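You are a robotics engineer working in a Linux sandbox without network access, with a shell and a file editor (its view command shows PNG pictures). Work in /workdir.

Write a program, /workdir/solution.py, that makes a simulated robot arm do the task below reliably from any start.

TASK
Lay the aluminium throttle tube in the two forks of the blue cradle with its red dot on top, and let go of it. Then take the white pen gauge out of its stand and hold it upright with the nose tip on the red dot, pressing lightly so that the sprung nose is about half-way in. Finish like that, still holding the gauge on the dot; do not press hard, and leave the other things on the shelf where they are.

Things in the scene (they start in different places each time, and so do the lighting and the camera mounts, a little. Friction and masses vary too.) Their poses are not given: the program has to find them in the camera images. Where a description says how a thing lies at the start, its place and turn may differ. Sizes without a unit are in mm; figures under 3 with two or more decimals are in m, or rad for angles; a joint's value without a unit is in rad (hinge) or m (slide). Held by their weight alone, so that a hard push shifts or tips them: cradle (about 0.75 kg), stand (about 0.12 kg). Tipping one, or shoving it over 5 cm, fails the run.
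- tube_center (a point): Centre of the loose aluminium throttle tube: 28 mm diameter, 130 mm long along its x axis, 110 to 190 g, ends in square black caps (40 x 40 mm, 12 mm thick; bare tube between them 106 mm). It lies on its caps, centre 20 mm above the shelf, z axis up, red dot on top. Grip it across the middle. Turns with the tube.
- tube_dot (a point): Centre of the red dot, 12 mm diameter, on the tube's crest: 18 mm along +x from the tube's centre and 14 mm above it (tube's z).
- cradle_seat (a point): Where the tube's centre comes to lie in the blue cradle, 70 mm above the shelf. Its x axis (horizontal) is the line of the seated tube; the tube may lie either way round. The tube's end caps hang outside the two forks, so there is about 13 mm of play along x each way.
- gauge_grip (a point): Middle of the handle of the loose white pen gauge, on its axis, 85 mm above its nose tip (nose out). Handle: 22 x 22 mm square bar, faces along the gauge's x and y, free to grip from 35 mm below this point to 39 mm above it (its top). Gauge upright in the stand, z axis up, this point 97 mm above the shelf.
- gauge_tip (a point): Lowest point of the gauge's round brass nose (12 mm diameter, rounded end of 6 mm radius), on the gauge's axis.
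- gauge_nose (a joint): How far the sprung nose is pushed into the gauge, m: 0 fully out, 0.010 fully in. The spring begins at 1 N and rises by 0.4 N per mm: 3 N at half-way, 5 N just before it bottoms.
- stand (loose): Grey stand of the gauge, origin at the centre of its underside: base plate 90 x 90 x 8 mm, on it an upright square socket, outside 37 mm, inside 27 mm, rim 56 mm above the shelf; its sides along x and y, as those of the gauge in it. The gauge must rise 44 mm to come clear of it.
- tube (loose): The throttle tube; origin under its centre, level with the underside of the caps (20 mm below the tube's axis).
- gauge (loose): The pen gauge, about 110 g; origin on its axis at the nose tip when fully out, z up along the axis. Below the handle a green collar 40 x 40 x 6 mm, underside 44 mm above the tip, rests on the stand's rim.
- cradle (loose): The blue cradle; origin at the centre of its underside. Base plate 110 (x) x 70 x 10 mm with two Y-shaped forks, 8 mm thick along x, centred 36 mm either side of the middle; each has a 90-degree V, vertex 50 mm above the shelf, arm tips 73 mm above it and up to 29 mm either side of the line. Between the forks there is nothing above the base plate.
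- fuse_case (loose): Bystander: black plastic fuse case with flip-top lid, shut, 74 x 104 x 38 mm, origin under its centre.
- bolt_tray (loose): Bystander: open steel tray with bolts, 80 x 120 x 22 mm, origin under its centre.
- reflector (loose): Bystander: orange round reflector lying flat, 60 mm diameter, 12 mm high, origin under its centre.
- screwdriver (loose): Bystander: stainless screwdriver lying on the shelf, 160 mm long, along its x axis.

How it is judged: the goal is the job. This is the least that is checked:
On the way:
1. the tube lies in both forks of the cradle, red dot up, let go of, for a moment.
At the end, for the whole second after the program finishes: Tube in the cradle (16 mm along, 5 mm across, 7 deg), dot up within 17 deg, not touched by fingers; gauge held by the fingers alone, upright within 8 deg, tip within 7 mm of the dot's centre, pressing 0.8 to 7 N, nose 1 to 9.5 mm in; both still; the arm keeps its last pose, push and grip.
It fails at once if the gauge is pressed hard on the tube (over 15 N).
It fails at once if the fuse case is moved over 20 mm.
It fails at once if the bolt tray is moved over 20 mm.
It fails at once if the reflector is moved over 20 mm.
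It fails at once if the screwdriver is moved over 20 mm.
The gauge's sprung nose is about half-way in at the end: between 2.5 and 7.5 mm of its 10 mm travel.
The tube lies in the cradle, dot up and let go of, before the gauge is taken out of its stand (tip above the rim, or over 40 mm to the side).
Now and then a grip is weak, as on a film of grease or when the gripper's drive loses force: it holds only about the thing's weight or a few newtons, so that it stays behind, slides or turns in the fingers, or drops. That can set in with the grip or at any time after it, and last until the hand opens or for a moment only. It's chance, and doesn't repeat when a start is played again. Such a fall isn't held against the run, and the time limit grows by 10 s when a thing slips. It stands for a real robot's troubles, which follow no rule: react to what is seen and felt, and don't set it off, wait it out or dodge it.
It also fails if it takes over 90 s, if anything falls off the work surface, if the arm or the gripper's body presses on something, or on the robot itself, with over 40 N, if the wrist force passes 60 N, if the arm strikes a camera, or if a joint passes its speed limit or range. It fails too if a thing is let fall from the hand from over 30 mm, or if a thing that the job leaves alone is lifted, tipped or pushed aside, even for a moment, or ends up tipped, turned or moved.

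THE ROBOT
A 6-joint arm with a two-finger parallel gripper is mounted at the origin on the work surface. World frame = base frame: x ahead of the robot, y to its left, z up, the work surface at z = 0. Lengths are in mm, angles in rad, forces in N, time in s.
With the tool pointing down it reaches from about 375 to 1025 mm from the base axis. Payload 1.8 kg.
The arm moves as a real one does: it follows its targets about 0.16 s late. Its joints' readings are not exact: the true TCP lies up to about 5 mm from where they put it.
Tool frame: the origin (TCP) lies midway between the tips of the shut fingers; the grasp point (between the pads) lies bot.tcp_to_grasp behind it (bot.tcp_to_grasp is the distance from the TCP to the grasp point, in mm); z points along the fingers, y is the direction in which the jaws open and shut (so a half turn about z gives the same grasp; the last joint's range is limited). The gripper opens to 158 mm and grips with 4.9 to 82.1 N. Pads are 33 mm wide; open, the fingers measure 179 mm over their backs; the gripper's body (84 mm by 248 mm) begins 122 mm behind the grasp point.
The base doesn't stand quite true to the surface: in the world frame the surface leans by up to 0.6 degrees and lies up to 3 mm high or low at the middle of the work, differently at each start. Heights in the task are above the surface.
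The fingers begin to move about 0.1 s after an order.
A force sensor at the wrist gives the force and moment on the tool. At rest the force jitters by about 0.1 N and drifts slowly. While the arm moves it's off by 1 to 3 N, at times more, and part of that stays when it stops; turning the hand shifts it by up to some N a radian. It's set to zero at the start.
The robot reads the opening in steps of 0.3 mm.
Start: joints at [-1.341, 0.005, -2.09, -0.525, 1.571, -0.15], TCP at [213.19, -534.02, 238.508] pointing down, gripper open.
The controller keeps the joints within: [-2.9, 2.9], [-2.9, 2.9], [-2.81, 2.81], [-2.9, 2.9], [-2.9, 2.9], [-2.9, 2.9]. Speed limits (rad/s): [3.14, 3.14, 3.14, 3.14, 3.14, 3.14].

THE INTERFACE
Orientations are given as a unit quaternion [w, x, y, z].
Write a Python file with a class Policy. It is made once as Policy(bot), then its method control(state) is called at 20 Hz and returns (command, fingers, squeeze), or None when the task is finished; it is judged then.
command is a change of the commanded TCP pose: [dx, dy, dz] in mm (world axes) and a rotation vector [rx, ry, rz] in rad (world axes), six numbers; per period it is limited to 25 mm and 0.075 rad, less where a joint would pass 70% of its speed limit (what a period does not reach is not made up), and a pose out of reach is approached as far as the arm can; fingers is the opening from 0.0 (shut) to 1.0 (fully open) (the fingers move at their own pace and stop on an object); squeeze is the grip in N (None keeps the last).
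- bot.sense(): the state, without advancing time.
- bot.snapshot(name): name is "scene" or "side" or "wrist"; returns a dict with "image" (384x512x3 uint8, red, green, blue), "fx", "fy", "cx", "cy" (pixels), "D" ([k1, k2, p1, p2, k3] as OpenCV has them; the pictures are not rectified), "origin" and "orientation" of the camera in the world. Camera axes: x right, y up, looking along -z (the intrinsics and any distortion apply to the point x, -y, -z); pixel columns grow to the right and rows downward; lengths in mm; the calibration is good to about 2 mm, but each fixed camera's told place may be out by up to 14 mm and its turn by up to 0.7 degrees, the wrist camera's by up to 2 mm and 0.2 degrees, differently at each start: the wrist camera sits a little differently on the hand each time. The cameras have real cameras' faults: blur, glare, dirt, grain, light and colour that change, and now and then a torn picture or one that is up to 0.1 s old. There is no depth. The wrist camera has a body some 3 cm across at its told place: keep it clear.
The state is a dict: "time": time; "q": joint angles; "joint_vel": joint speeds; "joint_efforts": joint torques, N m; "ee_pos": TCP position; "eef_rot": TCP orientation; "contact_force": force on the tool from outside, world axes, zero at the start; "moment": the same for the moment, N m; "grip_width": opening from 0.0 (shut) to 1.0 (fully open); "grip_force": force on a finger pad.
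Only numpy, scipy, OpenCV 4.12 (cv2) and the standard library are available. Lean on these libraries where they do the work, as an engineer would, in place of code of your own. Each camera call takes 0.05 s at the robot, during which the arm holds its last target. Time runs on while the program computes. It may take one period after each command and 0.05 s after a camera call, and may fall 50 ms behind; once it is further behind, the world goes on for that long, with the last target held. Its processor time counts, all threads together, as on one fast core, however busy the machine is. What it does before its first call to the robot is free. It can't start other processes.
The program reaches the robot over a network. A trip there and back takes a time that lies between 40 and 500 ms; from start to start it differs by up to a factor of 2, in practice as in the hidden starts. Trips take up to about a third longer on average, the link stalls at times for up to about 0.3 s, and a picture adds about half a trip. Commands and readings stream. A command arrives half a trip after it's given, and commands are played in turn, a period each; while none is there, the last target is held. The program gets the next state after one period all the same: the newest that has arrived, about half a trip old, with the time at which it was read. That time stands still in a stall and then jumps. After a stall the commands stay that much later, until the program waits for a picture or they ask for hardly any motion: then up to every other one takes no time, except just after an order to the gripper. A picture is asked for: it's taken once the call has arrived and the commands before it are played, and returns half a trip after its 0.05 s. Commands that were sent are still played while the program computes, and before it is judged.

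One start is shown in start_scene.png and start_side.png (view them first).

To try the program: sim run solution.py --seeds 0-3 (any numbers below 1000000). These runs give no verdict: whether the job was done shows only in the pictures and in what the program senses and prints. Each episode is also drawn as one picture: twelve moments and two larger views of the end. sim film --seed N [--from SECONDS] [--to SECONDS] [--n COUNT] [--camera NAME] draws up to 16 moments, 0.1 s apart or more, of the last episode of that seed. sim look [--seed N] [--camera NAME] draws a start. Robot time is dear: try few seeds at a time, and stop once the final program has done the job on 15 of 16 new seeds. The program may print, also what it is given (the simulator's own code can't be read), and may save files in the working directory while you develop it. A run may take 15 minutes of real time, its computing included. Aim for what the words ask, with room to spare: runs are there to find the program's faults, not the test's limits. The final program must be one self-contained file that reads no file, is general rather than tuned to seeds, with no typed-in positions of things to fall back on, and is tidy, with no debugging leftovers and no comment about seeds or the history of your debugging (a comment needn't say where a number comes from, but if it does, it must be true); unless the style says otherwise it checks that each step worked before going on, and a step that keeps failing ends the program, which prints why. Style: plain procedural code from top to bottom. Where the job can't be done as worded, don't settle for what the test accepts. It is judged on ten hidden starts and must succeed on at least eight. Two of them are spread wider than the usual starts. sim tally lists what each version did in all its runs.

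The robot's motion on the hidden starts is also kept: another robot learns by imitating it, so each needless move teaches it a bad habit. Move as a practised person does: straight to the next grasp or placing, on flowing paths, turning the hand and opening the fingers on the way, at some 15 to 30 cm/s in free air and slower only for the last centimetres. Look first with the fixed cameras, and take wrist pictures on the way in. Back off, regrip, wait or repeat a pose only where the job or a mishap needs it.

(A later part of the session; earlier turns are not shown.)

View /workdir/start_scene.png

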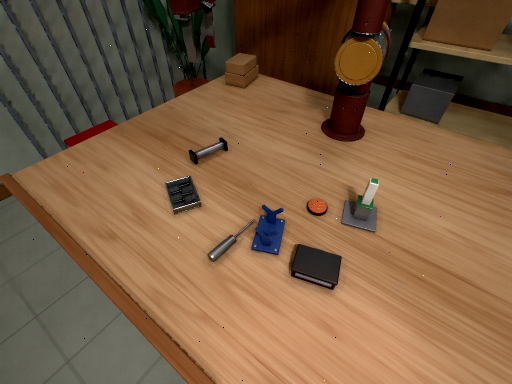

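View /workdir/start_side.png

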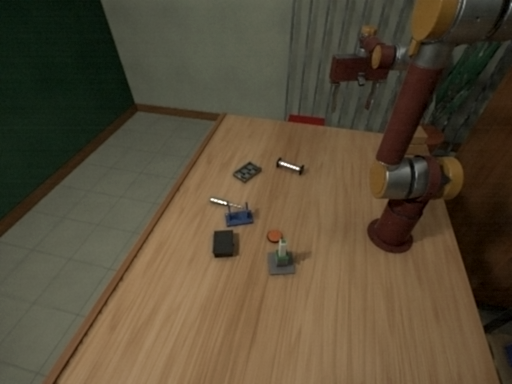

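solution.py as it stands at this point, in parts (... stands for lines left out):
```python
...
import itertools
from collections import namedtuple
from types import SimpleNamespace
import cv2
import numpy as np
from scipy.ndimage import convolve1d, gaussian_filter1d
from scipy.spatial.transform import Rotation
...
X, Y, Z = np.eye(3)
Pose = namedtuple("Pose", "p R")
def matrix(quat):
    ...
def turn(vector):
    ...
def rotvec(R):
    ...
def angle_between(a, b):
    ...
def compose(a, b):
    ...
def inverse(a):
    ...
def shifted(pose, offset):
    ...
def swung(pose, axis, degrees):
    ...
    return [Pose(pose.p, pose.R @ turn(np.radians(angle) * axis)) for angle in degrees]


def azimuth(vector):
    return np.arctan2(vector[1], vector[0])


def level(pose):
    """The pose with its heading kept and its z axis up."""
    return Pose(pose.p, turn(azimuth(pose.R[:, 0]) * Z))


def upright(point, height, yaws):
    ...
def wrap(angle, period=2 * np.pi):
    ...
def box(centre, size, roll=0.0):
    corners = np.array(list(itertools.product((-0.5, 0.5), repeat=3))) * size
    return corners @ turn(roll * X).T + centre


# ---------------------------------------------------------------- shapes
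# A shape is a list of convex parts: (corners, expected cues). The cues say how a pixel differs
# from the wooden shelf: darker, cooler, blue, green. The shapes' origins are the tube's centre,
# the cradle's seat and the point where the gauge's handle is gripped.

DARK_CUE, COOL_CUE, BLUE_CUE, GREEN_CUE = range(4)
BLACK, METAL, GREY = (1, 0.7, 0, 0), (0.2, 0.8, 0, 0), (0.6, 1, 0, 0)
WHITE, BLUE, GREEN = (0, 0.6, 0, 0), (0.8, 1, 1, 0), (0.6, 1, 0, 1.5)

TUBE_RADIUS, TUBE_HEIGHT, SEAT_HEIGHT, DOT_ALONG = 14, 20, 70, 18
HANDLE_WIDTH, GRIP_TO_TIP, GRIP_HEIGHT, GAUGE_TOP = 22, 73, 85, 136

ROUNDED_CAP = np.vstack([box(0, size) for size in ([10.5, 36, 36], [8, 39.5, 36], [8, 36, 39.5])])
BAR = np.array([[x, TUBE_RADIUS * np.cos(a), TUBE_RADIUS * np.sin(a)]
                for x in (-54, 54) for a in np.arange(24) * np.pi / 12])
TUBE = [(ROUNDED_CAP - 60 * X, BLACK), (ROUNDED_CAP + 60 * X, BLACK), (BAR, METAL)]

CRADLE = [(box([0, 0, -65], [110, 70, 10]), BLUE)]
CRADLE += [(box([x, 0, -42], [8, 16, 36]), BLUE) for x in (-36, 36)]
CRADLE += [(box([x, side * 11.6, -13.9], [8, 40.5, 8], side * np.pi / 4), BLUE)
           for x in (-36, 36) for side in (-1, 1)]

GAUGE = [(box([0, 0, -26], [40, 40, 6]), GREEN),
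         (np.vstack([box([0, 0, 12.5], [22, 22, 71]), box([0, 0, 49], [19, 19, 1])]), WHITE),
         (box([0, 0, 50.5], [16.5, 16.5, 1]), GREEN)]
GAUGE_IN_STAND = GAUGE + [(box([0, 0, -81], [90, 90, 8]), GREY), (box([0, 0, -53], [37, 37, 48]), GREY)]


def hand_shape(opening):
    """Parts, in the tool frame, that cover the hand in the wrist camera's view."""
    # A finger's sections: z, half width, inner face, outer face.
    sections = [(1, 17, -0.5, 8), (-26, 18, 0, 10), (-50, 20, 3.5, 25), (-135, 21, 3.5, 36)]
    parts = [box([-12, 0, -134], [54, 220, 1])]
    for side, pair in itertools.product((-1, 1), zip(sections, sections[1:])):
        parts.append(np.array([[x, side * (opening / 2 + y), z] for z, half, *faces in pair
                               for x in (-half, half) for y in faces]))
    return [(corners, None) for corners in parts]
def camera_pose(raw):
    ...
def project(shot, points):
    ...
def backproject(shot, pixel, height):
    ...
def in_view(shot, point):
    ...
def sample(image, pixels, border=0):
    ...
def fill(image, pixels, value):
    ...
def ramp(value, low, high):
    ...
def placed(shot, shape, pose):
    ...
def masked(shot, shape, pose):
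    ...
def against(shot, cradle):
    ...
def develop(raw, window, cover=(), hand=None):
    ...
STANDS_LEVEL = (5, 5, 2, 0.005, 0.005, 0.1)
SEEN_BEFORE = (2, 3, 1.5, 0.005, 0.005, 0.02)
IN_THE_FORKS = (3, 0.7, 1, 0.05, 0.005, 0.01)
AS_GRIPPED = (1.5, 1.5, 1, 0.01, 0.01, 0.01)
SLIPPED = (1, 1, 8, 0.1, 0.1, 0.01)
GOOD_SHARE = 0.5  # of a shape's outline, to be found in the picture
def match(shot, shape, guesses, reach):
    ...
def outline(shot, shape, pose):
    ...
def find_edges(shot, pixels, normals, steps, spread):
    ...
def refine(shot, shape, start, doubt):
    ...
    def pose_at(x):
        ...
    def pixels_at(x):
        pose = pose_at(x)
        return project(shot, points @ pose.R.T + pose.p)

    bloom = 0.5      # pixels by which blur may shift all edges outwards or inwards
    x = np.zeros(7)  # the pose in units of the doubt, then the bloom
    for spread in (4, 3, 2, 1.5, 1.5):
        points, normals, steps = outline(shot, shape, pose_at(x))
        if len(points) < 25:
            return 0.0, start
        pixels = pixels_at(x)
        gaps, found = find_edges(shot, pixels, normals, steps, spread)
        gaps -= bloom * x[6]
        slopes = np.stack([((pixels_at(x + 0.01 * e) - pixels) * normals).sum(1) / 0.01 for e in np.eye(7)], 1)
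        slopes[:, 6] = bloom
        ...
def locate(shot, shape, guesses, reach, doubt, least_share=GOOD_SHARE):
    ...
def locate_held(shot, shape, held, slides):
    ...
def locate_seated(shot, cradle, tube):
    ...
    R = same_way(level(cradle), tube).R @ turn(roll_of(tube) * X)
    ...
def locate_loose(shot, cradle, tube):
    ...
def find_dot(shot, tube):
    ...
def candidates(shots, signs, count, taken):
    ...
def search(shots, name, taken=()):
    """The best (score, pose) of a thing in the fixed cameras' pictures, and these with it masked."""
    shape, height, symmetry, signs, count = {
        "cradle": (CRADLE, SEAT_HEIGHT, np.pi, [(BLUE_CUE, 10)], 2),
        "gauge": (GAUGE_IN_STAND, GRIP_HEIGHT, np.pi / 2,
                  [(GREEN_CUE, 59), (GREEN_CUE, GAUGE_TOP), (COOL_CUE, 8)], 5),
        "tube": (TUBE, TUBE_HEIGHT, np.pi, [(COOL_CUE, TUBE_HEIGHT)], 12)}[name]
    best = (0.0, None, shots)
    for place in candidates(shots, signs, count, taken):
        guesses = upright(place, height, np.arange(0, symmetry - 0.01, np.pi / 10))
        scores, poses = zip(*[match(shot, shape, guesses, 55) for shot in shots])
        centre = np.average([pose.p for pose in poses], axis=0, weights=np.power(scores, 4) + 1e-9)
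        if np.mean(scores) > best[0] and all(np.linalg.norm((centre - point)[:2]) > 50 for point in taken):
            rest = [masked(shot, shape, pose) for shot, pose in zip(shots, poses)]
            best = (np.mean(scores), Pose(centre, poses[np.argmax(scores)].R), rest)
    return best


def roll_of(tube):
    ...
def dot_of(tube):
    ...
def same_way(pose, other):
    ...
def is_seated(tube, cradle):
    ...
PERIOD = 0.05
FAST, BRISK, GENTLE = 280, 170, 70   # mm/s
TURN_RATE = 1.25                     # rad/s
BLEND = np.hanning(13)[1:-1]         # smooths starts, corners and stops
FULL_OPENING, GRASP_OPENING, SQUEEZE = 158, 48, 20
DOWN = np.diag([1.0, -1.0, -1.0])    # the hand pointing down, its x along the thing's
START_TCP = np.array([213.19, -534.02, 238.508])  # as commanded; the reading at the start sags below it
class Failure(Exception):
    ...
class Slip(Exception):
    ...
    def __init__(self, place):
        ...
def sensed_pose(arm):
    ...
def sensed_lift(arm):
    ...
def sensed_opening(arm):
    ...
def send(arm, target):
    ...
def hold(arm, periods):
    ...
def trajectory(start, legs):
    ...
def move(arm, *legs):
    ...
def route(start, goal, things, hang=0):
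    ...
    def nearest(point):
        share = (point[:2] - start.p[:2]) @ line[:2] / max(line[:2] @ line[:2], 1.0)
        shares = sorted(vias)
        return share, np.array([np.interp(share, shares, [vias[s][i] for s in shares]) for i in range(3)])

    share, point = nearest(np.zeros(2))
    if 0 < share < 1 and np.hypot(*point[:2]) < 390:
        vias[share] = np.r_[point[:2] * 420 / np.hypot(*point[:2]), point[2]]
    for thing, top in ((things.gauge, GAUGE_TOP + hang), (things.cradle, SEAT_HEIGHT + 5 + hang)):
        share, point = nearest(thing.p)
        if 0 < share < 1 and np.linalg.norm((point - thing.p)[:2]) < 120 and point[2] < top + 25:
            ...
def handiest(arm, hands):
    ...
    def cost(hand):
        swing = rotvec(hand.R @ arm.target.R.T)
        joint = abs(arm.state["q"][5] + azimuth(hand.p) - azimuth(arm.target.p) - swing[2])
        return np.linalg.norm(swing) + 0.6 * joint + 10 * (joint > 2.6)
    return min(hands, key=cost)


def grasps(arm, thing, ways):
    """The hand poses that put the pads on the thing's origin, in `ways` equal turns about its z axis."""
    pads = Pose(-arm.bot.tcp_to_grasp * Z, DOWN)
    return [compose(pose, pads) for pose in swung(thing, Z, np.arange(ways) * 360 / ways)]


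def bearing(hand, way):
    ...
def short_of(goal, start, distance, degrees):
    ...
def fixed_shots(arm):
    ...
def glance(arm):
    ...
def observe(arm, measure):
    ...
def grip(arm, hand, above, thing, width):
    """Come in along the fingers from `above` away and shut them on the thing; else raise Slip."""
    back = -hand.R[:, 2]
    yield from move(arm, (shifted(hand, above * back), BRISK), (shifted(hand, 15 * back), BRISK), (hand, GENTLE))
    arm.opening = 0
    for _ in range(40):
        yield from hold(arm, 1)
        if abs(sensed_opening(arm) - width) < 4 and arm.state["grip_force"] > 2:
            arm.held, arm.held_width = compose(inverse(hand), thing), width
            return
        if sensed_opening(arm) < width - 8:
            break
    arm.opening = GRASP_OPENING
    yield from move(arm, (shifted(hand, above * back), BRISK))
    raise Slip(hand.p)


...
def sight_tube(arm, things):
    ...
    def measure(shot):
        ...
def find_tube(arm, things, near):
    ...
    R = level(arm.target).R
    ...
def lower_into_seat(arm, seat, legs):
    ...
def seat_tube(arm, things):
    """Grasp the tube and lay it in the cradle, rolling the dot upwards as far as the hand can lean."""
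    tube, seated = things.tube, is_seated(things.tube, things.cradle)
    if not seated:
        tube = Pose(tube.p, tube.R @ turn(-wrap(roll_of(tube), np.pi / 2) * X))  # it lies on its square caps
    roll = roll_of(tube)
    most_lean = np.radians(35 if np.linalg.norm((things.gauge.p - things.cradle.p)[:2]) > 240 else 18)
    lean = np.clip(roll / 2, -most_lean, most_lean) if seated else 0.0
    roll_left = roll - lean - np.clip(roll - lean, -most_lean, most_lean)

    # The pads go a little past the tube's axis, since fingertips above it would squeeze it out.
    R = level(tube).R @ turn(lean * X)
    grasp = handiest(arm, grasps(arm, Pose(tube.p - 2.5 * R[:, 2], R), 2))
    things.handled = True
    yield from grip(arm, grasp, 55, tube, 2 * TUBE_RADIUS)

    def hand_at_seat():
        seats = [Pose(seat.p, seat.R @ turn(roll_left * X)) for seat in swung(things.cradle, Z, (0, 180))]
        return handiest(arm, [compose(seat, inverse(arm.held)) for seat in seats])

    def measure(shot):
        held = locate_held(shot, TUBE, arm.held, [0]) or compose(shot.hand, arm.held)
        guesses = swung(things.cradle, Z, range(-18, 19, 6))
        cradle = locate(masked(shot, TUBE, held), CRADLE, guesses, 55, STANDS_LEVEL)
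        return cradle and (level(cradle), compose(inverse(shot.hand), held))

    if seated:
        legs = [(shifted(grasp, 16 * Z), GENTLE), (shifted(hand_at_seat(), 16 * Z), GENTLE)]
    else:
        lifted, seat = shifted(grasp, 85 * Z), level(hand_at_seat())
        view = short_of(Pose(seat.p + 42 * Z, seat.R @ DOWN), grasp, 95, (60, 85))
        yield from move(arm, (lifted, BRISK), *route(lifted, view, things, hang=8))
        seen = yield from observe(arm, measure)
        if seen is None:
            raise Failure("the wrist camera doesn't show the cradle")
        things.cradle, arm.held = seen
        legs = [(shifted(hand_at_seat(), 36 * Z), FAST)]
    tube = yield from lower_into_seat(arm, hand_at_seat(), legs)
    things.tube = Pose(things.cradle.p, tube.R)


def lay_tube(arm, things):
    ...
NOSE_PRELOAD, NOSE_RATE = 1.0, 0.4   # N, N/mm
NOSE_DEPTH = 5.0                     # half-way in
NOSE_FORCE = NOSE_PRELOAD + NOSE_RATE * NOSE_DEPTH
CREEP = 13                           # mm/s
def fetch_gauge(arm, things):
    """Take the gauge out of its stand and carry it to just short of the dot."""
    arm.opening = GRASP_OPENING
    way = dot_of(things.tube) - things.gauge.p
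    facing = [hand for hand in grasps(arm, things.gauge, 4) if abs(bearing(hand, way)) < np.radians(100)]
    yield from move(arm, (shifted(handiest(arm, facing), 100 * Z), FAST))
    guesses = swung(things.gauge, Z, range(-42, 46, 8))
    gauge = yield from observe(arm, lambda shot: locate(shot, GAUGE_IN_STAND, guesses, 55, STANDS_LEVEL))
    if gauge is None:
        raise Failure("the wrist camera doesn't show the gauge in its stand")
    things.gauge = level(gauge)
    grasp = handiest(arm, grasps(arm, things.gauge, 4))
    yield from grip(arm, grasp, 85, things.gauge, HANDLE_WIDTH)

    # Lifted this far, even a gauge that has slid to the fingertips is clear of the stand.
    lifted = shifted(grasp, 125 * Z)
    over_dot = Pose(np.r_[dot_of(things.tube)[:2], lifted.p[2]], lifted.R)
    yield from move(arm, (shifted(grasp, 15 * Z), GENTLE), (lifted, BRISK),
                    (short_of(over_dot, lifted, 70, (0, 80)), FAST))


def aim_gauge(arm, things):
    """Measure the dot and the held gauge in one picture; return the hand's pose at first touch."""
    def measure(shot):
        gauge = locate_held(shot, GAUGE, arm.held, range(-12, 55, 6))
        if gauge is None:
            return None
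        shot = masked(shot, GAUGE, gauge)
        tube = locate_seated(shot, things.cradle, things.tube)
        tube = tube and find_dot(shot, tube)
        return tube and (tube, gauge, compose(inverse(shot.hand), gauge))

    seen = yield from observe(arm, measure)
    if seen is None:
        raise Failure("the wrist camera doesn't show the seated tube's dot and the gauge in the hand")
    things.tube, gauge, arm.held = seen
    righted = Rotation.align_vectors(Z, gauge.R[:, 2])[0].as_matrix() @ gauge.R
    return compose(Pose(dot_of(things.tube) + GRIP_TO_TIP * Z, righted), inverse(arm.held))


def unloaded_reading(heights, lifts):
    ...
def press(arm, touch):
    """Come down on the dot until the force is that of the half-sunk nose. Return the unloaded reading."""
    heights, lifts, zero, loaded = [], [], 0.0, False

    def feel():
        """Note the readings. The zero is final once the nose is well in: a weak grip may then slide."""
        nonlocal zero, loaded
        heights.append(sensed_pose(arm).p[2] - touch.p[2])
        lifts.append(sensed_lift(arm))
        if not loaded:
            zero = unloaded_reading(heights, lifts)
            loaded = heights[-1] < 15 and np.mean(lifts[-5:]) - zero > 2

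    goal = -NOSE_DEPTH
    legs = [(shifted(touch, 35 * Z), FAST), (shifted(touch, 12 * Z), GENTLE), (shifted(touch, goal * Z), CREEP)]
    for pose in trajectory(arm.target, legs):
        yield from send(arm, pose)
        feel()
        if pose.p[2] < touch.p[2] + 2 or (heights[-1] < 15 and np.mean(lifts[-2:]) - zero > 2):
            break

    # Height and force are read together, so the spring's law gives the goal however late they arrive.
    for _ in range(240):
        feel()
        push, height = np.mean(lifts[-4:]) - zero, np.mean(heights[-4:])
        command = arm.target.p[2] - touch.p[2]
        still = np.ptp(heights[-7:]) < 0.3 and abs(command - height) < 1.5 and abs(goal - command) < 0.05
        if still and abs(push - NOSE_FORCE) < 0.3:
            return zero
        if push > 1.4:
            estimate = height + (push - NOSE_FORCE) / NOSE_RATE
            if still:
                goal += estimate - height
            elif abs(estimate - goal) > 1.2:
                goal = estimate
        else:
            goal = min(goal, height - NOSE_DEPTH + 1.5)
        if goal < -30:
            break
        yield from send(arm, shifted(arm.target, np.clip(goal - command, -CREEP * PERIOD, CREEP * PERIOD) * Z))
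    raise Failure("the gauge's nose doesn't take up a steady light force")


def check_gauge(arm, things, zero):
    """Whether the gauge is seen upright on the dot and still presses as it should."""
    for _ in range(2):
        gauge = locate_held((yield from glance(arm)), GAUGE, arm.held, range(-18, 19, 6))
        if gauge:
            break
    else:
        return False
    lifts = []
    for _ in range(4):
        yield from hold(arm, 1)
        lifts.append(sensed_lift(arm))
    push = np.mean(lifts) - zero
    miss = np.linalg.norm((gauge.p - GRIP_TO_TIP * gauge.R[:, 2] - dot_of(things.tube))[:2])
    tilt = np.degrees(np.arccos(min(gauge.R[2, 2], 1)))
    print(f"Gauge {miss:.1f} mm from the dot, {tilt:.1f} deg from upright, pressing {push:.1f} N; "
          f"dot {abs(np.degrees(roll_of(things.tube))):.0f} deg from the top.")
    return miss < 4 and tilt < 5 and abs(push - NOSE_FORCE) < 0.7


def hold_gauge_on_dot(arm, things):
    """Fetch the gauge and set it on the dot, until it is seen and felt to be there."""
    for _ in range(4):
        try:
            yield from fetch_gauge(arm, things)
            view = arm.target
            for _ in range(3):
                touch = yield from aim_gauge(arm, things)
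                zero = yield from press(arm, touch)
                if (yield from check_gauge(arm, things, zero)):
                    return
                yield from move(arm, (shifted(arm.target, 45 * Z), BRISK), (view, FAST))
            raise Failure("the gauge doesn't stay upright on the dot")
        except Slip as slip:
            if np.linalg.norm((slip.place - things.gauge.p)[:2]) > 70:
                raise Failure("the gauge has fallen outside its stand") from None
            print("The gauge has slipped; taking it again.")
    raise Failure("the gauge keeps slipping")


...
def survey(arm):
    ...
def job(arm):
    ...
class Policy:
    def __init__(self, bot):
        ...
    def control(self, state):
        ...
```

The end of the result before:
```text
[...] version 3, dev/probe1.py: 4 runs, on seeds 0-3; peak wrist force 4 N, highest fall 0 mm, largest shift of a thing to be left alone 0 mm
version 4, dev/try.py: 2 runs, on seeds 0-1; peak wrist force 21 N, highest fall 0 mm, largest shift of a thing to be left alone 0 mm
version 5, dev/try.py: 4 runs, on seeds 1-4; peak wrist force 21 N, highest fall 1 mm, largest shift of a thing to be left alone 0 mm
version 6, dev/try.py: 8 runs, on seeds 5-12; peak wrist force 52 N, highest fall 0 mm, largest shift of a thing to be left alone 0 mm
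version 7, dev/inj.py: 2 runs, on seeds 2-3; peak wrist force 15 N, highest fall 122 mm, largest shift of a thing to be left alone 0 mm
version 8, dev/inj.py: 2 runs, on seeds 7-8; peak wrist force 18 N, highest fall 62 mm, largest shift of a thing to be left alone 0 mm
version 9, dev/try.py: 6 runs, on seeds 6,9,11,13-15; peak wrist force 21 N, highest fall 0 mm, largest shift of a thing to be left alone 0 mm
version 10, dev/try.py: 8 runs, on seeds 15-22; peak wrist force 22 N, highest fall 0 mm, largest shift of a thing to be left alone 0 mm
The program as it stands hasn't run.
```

```bash
cd /workdir && cat dev/f.py dev/show.py; cd dev; python3 - <<'E'
from f import *
import solution as S
f=sorted(glob.glob('data/run_*'),key=lambda f:__import__('os').path.getmtime(f))
print(f[-22:])
L=pickle.load(open(f[-1],'rb'));r=L['pics'][0]
h=Pose(np.array(r['st']['ee_pos']),matrix(r['st']['eef_rot']))
m=compose(inverse(h),camera_pose(r));print(m.p,m.R.round(3),r['fx'],r['cx'],r['cy'])
E
```

```bash
cd /workdir && ls *.png; ls; sim film --seed 7 --from 20 --to 30 --n 8
```

```text
import sys;sys.path.insert(0,'.')
from common import *
from solution import *
def load():
    D=[];seen=set()
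    for f in sorted(glob.glob('data/run_*')):
        L=pickle.load(open(f,'rb'));r0=L['pics'][0]
        if r0['name']!='wrist': continue
        mount=compose(inverse(Pose(r0['st']['ee_pos'],M(r0['st']['eef_rot']))),camera_pose(r0))
        g=L['fits'][0];raw=L['pics'][g['pic']];key=tuple((g['pose'][0][:2]/12).round())
        if key in seen: continue
        seen.add(key)
        T=compose(camera_pose(raw),inverse(mount));D.append((f[9:-4],raw,T,Pose(*g['start'])))
    return D
if __name__=='__main__':
    ims=[]
    for n,raw,T,P in load():
        shot=develop(raw,240,hand_shape(48),T);sh,Q=refine(shot,TUBE,P,STANDS_LEVEL);d=find_dot(shot,Q)
        print(n,'%.2f z%.1f roll %.1f'%(sh,Q.p[2],np.degrees(roll_of(d))),end=' | ')
        o=(project(shot,Q.p)-[32,80]).astype(int);k=3;crop=lambda a:cv2.resize(a[o[1]:o[1]+150,o[0]:o[0]+64],None,fx=k,fy=k,interpolation=cv2.INTER_CUBIC)
        im=crop(raw['image'][:,:,::-1].copy());c=crop((shot.cues[...,[1,1,0]]*255).astype('u1'))
        for u in project(shot,outline(shot,TUBE,Q)[0]@Q.R.T+Q.p):
            for a in (im,c): cv2.circle(a,np.round((u-o+.5)*k-.5).astype(int),1,(255,0,255),-1)
        ims.append(np.hstack([im,c]))
    cv2.imwrite('data/o.png',sheet(ims,5))
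import sys
from common import *
sys.path.insert(0,"."); from solution import *
ims=[]
for n in sys.argv[1:]:
    L=pickle.load(open('data/run_%s.pkl'%n,'rb'));print(n)
    for i,raw in enumerate(L['pics']):
        if raw['name']!='wrist': continue
        st=raw['st'];T=Pose(st['ee_pos'],M(st['eef_rot']))
        T=compose(Pose(raw['origin'],M(raw['orientation'])),inverse(mount)) if i else T;mount=compose(inverse(T),Pose(raw['origin'],M(raw['orientation'])))
        if not i: continue
        shot=develop(raw,240);im=cv2.resize(raw['image'][:,:,::-1],None,fx=2,fy=2,interpolation=cv2.INTER_CUBIC)
        print(' pic',i,'%.1f'%st['time'],T.p)
        for f in L['fits']:
            if f['pic']!=i: continue
            P=Pose(*f['pose']);shot.hidden=f['hidden'].astype('f4');m=dict(TUBE=TUBE,CRADLE=CRADLE,GAUGE=GAUGE,STAND=GAUGE_IN_STAND).get(f['name'],GAUGE)
            H=compose(inverse(T),P)
            print('    %-6s %.2f %.2f'%(f['name'],f['score'],f['share']),P.p,'yaw %.1f'%np.degrees(azimuth(P.R[:,0])),'up',np.degrees(P.R[:2,2]),'hand',H.p)
            pts,_,_=outline(shot,m,P)
            for u in project(shot,pts@P.R.T+P.p): cv2.circle(im,np.round((u+.5)*2-.5).astype(int),1,(255,0,255),-1)
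        ims.append(cv2.resize(im[140:640,230:830],None,fx=.66,fy=.66,interpolation=cv2.INTER_AREA))
cv2.imwrite('data/o.png',sheet(ims,5 if len(ims)%5==0 else 6 if len(ims)%6==0 else 5))
['data/run_14438.pkl', 'data/run_14998.pkl', 'data/run_14230.pkl', 'data/run_14527.pkl', 'data/run_21387.pkl', 'data/run_21386.pkl', 'data/run_23117.pkl', 'data/run_23118.pkl', 'data/run_25470.pkl', 'data/run_25468.pkl', 'data/run_25466.pkl', 'data/run_25467.pkl', 'data/run_27008.pkl', 'data/run_27005.pkl', 'data/run_31297.pkl', 'data/run_31294.pkl', 'data/run_31299.pkl', 'data/run_31298.pkl', 'data/run_1158.pkl', 'data/run_1418.pkl', 'data/run_1820.pkl', 'data/run_1269.pkl']
[  78.2    -6.63 -227.99] [[ 0.    0.97  0.23]
 [ 1.   -0.   -0.  ]
 [-0.    0.23 -0.97]] 310.856 251.748 195.22
```

```text
start_scene.png
start_side.png
data
dev
pics
solution.py
start_scene.png
start_side.png
picture: /workdir/pics/part_2_7.png
```

View /workdir/pics/part_2_7.png

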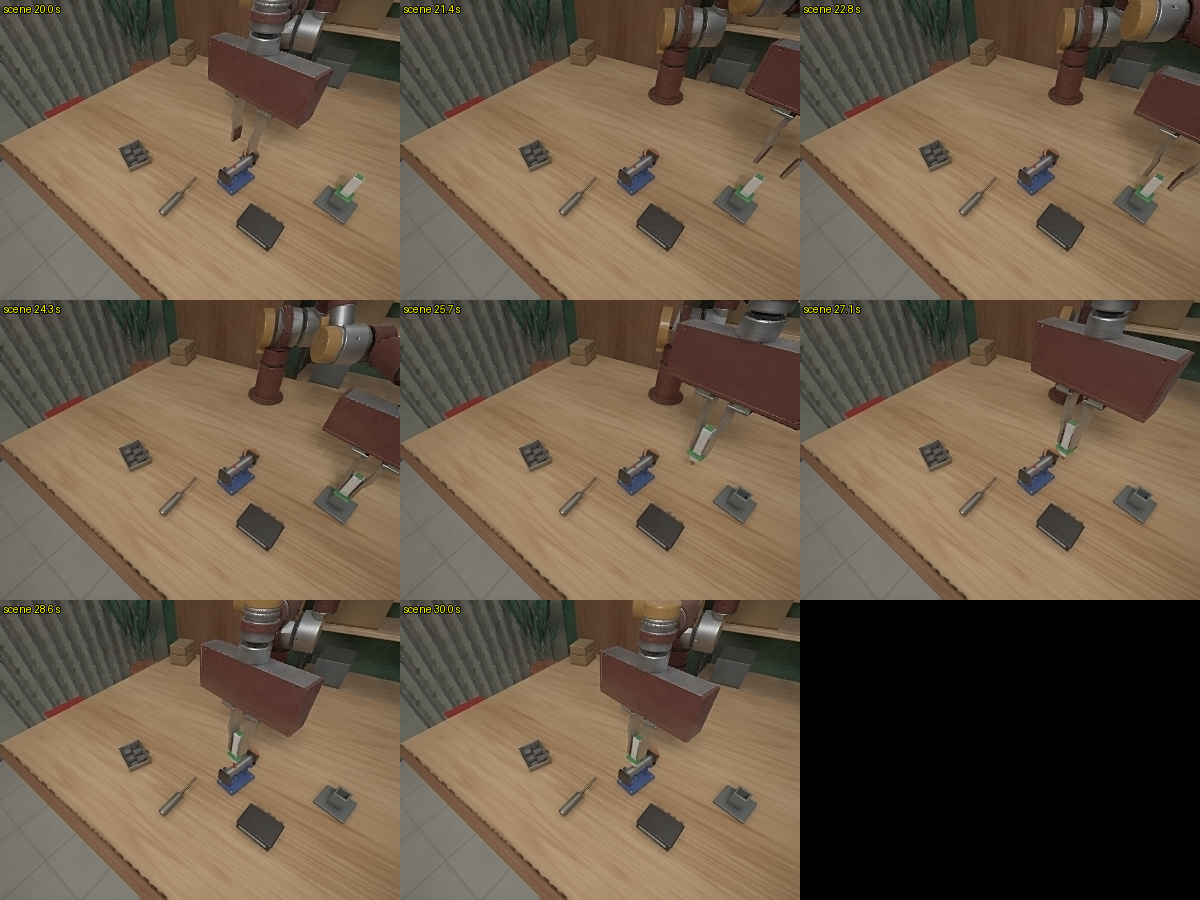

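```bash
cd /workdir && cp solution.py dev/before_fallen.py && python3 - <<'E'
s=open('solution.py').read()
def rep(a,b):
    global s
    assert s.count(a)==1,a
    s=s.replace(a,b)
rep('''(box([0, 0, -53], [37, 37, 48]), GREY)]
''','''(box([0, 0, -53], [37, 37, 48]), GREY)]

# A fallen gauge rests on its collar and the top of its handle, which points along +x.
LYING, LYING_HEIGHT = turn(np.radians(97) * Y), 17
FALLEN_GAUGE = [(corners @ LYING.T, cues) for corners, cues in GAUGE]
''')
rep('''        slopes = np.stack([((pixels_at(x + 0.01 * e) - pixels) * normals).sum(1) / 0.01 for e in np.eye(7)], 1)
''','''        shifts = np.array([pixels_at(x + 0.01 * e) - pixels for e in np.eye(7)]) / 0.01
        slopes = (shifts * normals).sum(2).T
''')
rep('''    yield from move(arm, (shifted(hand, above * back), BRISK), (shifted(hand, 15 * back), BRISK), (hand, GENTLE))
''','''    clear = shifted(hand, above * back)
    yield from move(arm, (clear, BRISK), (shifted(hand, 15 * back), BRISK), (hand, GENTLE))
''')
rep('''    yield from move(arm, (shifted(hand, above * back), BRISK))
''','''    yield from move(arm, (clear, BRISK))
''')
rep('''    legs = [(shifted(touch, 35 * Z), FAST), (shifted(touch, 12 * Z), GENTLE), (shifted(touch, goal * Z), CREEP)]
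''','''    legs = [(shifted(touch, above * Z), speed) for above, speed in ((35, FAST), (12, GENTLE), (goal, CREEP))]
''')
rep('''        yield from send(arm, shifted(arm.target, np.clip(goal - command, -CREEP * PERIOD, CREEP * PERIOD) * Z))
''','''        step = np.clip(goal - command, -CREEP * PERIOD, CREEP * PERIOD)
        yield from send(arm, shifted(arm.target, step * Z))
''')
rep('''        "tube": (TUBE, TUBE_HEIGHT, np.pi, [(COOL_CUE, TUBE_HEIGHT)], 12)}[name]
    best = (0.0, None, shots)
    for place in candidates(shots, signs, count, taken):
''','''        "fallen gauge": (FALLEN_GAUGE, LYING_HEIGHT, 2 * np.pi, [(GREEN_CUE, 20)], 3),
        "tube": (TUBE, TUBE_HEIGHT, np.pi, [(COOL_CUE, TUBE_HEIGHT)], 12)}[name]
    handicap = 0.0 if name == "tube" else 0.05  # for each place that shows the thing's colours better
    best, merit = (0.0, None, shots), 0.0
    for rank, place in enumerate(candidates(shots, signs, count, taken)):
''')
rep('''        if np.mean(scores) > best[0] and all(np.linalg.norm((centre - point)[:2]) > 50 for point in taken):
            rest = [masked(shot, shape, pose) for shot, pose in zip(shots, poses)]
            best = (np.mean(scores), Pose(centre, poses[np.argmax(scores)].R), rest)
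''','''        score = np.mean(scores)
        if score - handicap * rank > merit and all(apart(centre, point) > 50 for point in taken):
            rest = [masked(shot, shape, pose) for shot, pose in zip(shots, poses)]
            best, merit = (score, Pose(centre, poses[np.argmax(scores)].R), rest), score - handicap * rank
''')
rep('''def level(pose):''','''def apart(a, b):
    """The distance between two points as seen from above."""
    return np.linalg.norm(a[:2] - b[:2])


def level(pose):''')
rep("np.linalg.norm((point - thing.p)[:2]) < 120","apart(point, thing.p) < 120")
rep("np.linalg.norm((things.gauge.p - things.cradle.p)[:2]) > 240","apart(things.gauge.p, things.cradle.p) > 240")
rep("np.linalg.norm((gauge.p - GRIP_TO_TIP * gauge.R[:, 2] - dot_of(things.tube))[:2])","apart(gauge.p - GRIP_TO_TIP * gauge.R[:, 2], dot_of(things.tube))")
rep('''def aim_gauge(arm, things):''','''def pick_up_gauge(arm, things):
    """Pick the fallen gauge off the shelf and carry it, upright, to just beside the dot.

    The hand leans half-way over to the gauge's top, and so leans as much the other way in the end.
    """
    arm.opening = GRASP_OPENING
    yield from hold(arm, 10)
    score, gauge, _ = search(fixed_shots(arm), "fallen gauge")
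    if score < 0.3:
        raise Failure("the gauge is neither in its stand nor seen on the shelf")
    yield from move(arm, (shifted(arm.target, max(190 - arm.target.p[2], 0) * Z), BRISK))
    yield from lay_tube(arm, things)  # the fall may have upset it

    yield from move(arm, (shifted(handiest(arm, grasps(arm, gauge, 2)), 150 * Z), FAST))
    guesses = swung(gauge, Z, range(0, 360, 12))
    gauge = yield from observe(arm, lambda shot: locate(
        against(shot, things.cradle), FALLEN_GAUGE, guesses, 70, STANDS_LEVEL))
    if gauge is None:
        raise Failure("the wrist camera doesn't show the gauge lying flat")
    gauge = level(gauge)
    leaning = swung(shifted(gauge, 8 * Z + 12 * gauge.R[:, 0]), Y, [42])[0]
    grasp = handiest(arm, grasps(arm, leaning, 2))
    yield from grip(arm, grasp, 100, Pose(gauge.p, gauge.R @ LYING), HANDLE_WIDTH)

    stances = upright(dot_of(things.tube), GRIP_HEIGHT + 125, np.arange(12) * np.pi / 6)
    hands = [compose(stance, inverse(arm.held)) for stance in stances]
    hand = handiest(arm, sorted(hands, key=reach_strain)[:6])
    yield from move(arm, (shifted(grasp, 15 * Z), GENTLE), (shifted(grasp, 150 * Z), BRISK),
                    (shifted(hand, 60 * hand.R[:, 1]), FAST))


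def aim_gauge(arm, things):''')
rep('''def grasps(arm, thing, ways):''','''def reach_strain(hand):
    """Roughly how far the wrist behind a hand is from the middle of the arm's reach."""
    return abs(np.hypot(*(hand.p - 350 * hand.R[:, 2])[:2]) - 700)


def grasps(arm, thing, ways):''')
rep('''    """Take the gauge out of its stand and carry it to just short of the dot."""''','''    """Take the gauge out of its stand and carry it to just short of the dot. Return whether it was there."""''')
rep('''    if gauge is None:
        raise Failure("the wrist camera doesn't show the gauge in its stand")
''','''    if gauge is None:
        return False
''')
rep('''(0, 80)), FAST))
''','''(0, 80)), FAST))
    return True
''')
rep('''    for _ in range(4):
        try:
            yield from fetch_gauge(arm, things)
''','''    in_stand = True
    for _ in range(4):
        try:
            in_stand = in_stand and (yield from fetch_gauge(arm, things))
            if not in_stand:
                yield from pick_up_gauge(arm, things)
''')
rep('''            if np.linalg.norm((slip.place - things.gauge.p)[:2]) > 70:
                raise Failure("the gauge has fallen outside its stand") from None
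''','''            in_stand = in_stand and apart(slip.place, things.gauge.p) < 70
''')
open('solution.py','w').write(s)
E
sed -i 's/STAND=GAUGE_IN_STAND)/STAND=GAUGE_IN_STAND, FALLEN=FALLEN_GAUGE)/' dev/tail.py dev/show.py
(cat solution.py dev/tail.py; echo "INJ_WIDTH=22; INJ_AT=27"; cat dev/inject.py) > dev/inj.py; sim run dev/inj.py --seeds 16-17 | tee data/last.txt; python3 dev/show.py $(grep -o 'run_[0-9]*' data/last.txt | cut -c5-)
```

```text
seed 16: ran (35.49 s, 2.23 s of it while the program computed)
  peaks (forces smoothed over 0.04 s; joint_speed as a share of its limit): {'wrist_N': 14.24, 'joint_speed': 0.47}
  printed:
    inject at 18.4917 [395.3 237.4 198.3]
    The gauge has slipped; taking it again.
    Stopped: the wrist camera doesn't show the seated tube's dot and the gauge in the hand.
    /workdir/data/run_8013.pkl
seed 17: ran (40.21 s, 2.16 s of it while the program computed)
  peaks (forces smoothed over 0.04 s; joint_speed as a share of its limit): {'wrist_N': 16.89, 'joint_speed': 0.51}
  printed:
    inject at 22.075 [ 411.8 -318.   198.3]
    The gauge has slipped; taking it again.
    Stopped: the wrist camera doesn't show the seated tube's dot and the gauge in the hand.
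    /workdir/data/run_8012.pkl
seed 16 drawn, picture: /workdir/pics/film_54_16.png
seed 17 drawn, picture: /workdir/pics/film_54_17.png
2 run
8013
 pic 3 4.1 [ 560.16 -219.52  114.05]
    TUBE   0.70 0.67 [ 538.34 -234.35   20.95] yaw 154.5 up [ 0.01 -0.  ] hand [-8.9  24.83 93.1 ]
 pic 4 7.9 [ 545.11 -211.81   96.32]
    TUBE   0.73 0.96 [ 545.58 -211.95  110.46] yaw 179.1 up [ 0.37 -0.18] hand [  0.43   0.11 -14.14]
    TUBE   0.72 0.70 [ 544.32 -211.58  111.23] yaw 179.4 up [-5.24 -0.97] hand [ -0.83  -0.25 -14.9 ]
    CRADLE 0.84 1.00 [ 566.13 -123.25   70.63] yaw -8.7 up [-0.03 -0.03] hand [ 20.28 -88.71  25.78]
 pic 5 12.4 [ 564.37 -122.62  161.82]
    CRADLE 0.43 0.85 [ 560.74 -123.     70.68] yaw -8.6 up [0.01 0.05] hand [-3.39  0.89 91.14]
    TUBE   0.60 0.87 [ 570.01 -124.17   70.95] yaw 171.4 up [ 0.01 -0.18] hand [ 5.96  0.65 90.85]
 pic 6 15.2 [385.71 299.21 176.28]
    STAND  0.84 1.00 [368.55 298.72  84.85] yaw 30.1 up [0.28 0.22] hand [-9.75 14.71 91.34]
 pic 9 23.4 [ 569.15 -123.89  163.91]
    CRADLE 0.45 0.97 [ 566.23 -123.81   70.6 ] yaw -8.4 up [0.02 0.05] hand [-2.83  0.42 93.32]
    TUBE   0.60 0.99 [ 569.5  -124.15   71.26] yaw 171.5 up [0.24 0.99] hand [ 0.46  0.25 92.65]
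 pic 10 25.5 [532.88 152.7  156.81]
    FALLEN 0.77 0.92 [512.33 147.4   17.03] yaw -38.3 up [0.02 0.  ] hand [-13.7   16.64 139.73]
 pic 11 31.6 [ 492.52 -117.93  216.34]
    GAUGE  0.38 0.73 [ 491.84 -116.61  212.14] yaw -89.9 up [-0.09 -1.31] hand [-4.17  0.68  1.39]
    GAUGE  0.42 0.61 [ 491.64 -116.79  218.25] yaw -89.8 up [ -0.58 -39.9 ] hand [ 0.88  0.87 -2.04]
    CRADLE 0.00 0.00 [ 566.13 -123.25   70.63] yaw -8.7 up [0. 0.] hand [-114.9   -73.42   89.92]
 pic 12 32.4 [ 491.52 -120.69  214.33]
    GAUGE  0.39 0.70 [ 490.94 -119.36  210.08] yaw -90.0 up [ 0.01 -0.39] hand [-4.24  0.58  1.35]
    GAUGE  0.43 0.61 [ 490.77 -119.65  216.08] yaw -90.0 up [ -0.55 -38.76] hand [ 0.84  0.76 -1.86]
    CRADLE 0.00 0.00 [ 566.13 -123.25   70.63] yaw -8.7 up [0. 0.] hand [-116.21  -74.61   84.55]
 pic 13 33.7 [ 491.2  -106.9   205.93]
    GAUGE  0.38 0.66 [ 490.63 -105.57  201.68] yaw -90.0 up [ 0.   -0.32] hand [-4.25  0.57  1.35]
    GAUGE  0.43 0.64 [ 490.51 -105.87  207.68] yaw -90.0 up [ -0.57 -38.78] hand [ 0.84  0.69 -1.84]
    CRADLE 0.00 0.00 [ 566.13 -123.25   70.63] yaw -8.7 up [0. 0.] hand [-101.52  -74.94   90.92]
8012
 pic 3 6.5 [479.76 272.24 113.71]
    TUBE   0.81 0.75 [475.98 274.81  20.57] yaw 41.6 up [0.01 0.01] hand [-1.5  -4.26 93.14]
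 pic 4 11.4 [550.34 -31.75  97.95]
    TUBE   0.71 0.96 [550.15 -32.01 112.06] yaw -179.8 up [0.47 0.02] hand [ -0.2    0.29 -14.11]
    TUBE   0.71 0.97 [550.08 -31.86 112.45] yaw -179.9 up [ 1.76 -1.15] hand [ -0.27   0.13 -14.5 ]
    CRADLE 0.77 0.99 [ 565.31 -124.2    69.17] yaw -7.6 up [-0.05  0.05] hand [14.42 92.5  28.9 ]
 pic 5 16.3 [ 563.62 -123.54  160.42]
    CRADLE 0.42 0.84 [ 560.15 -123.03   69.08] yaw -7.7 up [0.01 0.  ] hand [-3.41 -0.   91.34]
    TUBE   0.57 0.92 [ 569.6  -124.9    69.78] yaw 172.3 up [0.06 0.07] hand [ 6.2   0.61 90.64]
 pic 6 18.8 [ 380.03 -377.05  173.93]
    STAND  0.88 0.96 [ 372.96 -372.41   84.84] yaw 71.1 up [-0.13 -0.4 ] hand [-8.17 -2.34 89.09]
 pic 9 27.1 [ 569.08 -124.95  163.46]
    CRADLE 0.43 1.00 [ 565.43 -123.83   69.05] yaw -7.5 up [ 0.   -0.03] hand [-3.79 -0.61 94.41]
    TUBE   0.57 0.95 [ 569.43 -125.     69.78] yaw 172.5 up [-0.03 -0.84] hand [ 0.34  0.01 93.68]
 pic 10 29.0 [ 482.34 -224.48  155.69]
    FALLEN 0.72 0.95 [ 479.16 -212.72   17.08] yaw 27.8 up [0.01 0.  ] hand [  4.34 -11.47 138.61]
 pic 11 35.6 [ 608.88 -123.96  215.32]
    GAUGE  0.43 0.95 [ 609.04 -122.36  210.96] yaw 90.3 up [0.22 0.89] hand [-2.62  0.18  3.84]
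    GAUGE  0.40 0.94 [ 609.18 -123.63  212.58] yaw 90.3 up [0.02 0.62] hand [-2.04  0.3   1.86]
    CRADLE 0.05 0.00 [ 566.04 -118.3    69.17] yaw -7.6 up [0. 0.] hand [-115.48  -42.48   89.94]
 pic 12 36.7 [ 611.36 -122.95  214.29]
    GAUGE  0.42 0.95 [ 611.52 -121.27  209.92] yaw 90.1 up [0.09 0.25] hand [-2.62  0.16  3.88]
    GAUGE  0.39 0.94 [ 611.62 -122.6   211.41] yaw 90.1 up [-0.09  0.16] hand [-2.16  0.26  1.93]
    CRADLE 0.05 0.00 [ 566.02 -118.35   69.17] yaw -7.6 up [0. 0.] hand [-116.23  -45.33   87.02]
 pic 13 38.5 [ 611.51 -136.99  205.86]
    GAUGE  0.41 0.97 [ 611.73 -135.26  201.48] yaw 90.0 up [0.02 0.2 ] hand [-2.6   0.22  3.92]
    GAUGE  0.38 0.96 [ 611.76 -136.62  203.2 ] yaw 90.0 up [-0.09 -0.13] hand [-1.96  0.25  1.83]
    CRADLE 0.08 0.00 [ 566.18 -120.56   69.17] yaw -7.6 up [0. 0.] hand [-102.61  -45.33   91.78]
```

View /workdir/data/o.png

View /workdir/pics/film_54_16.png

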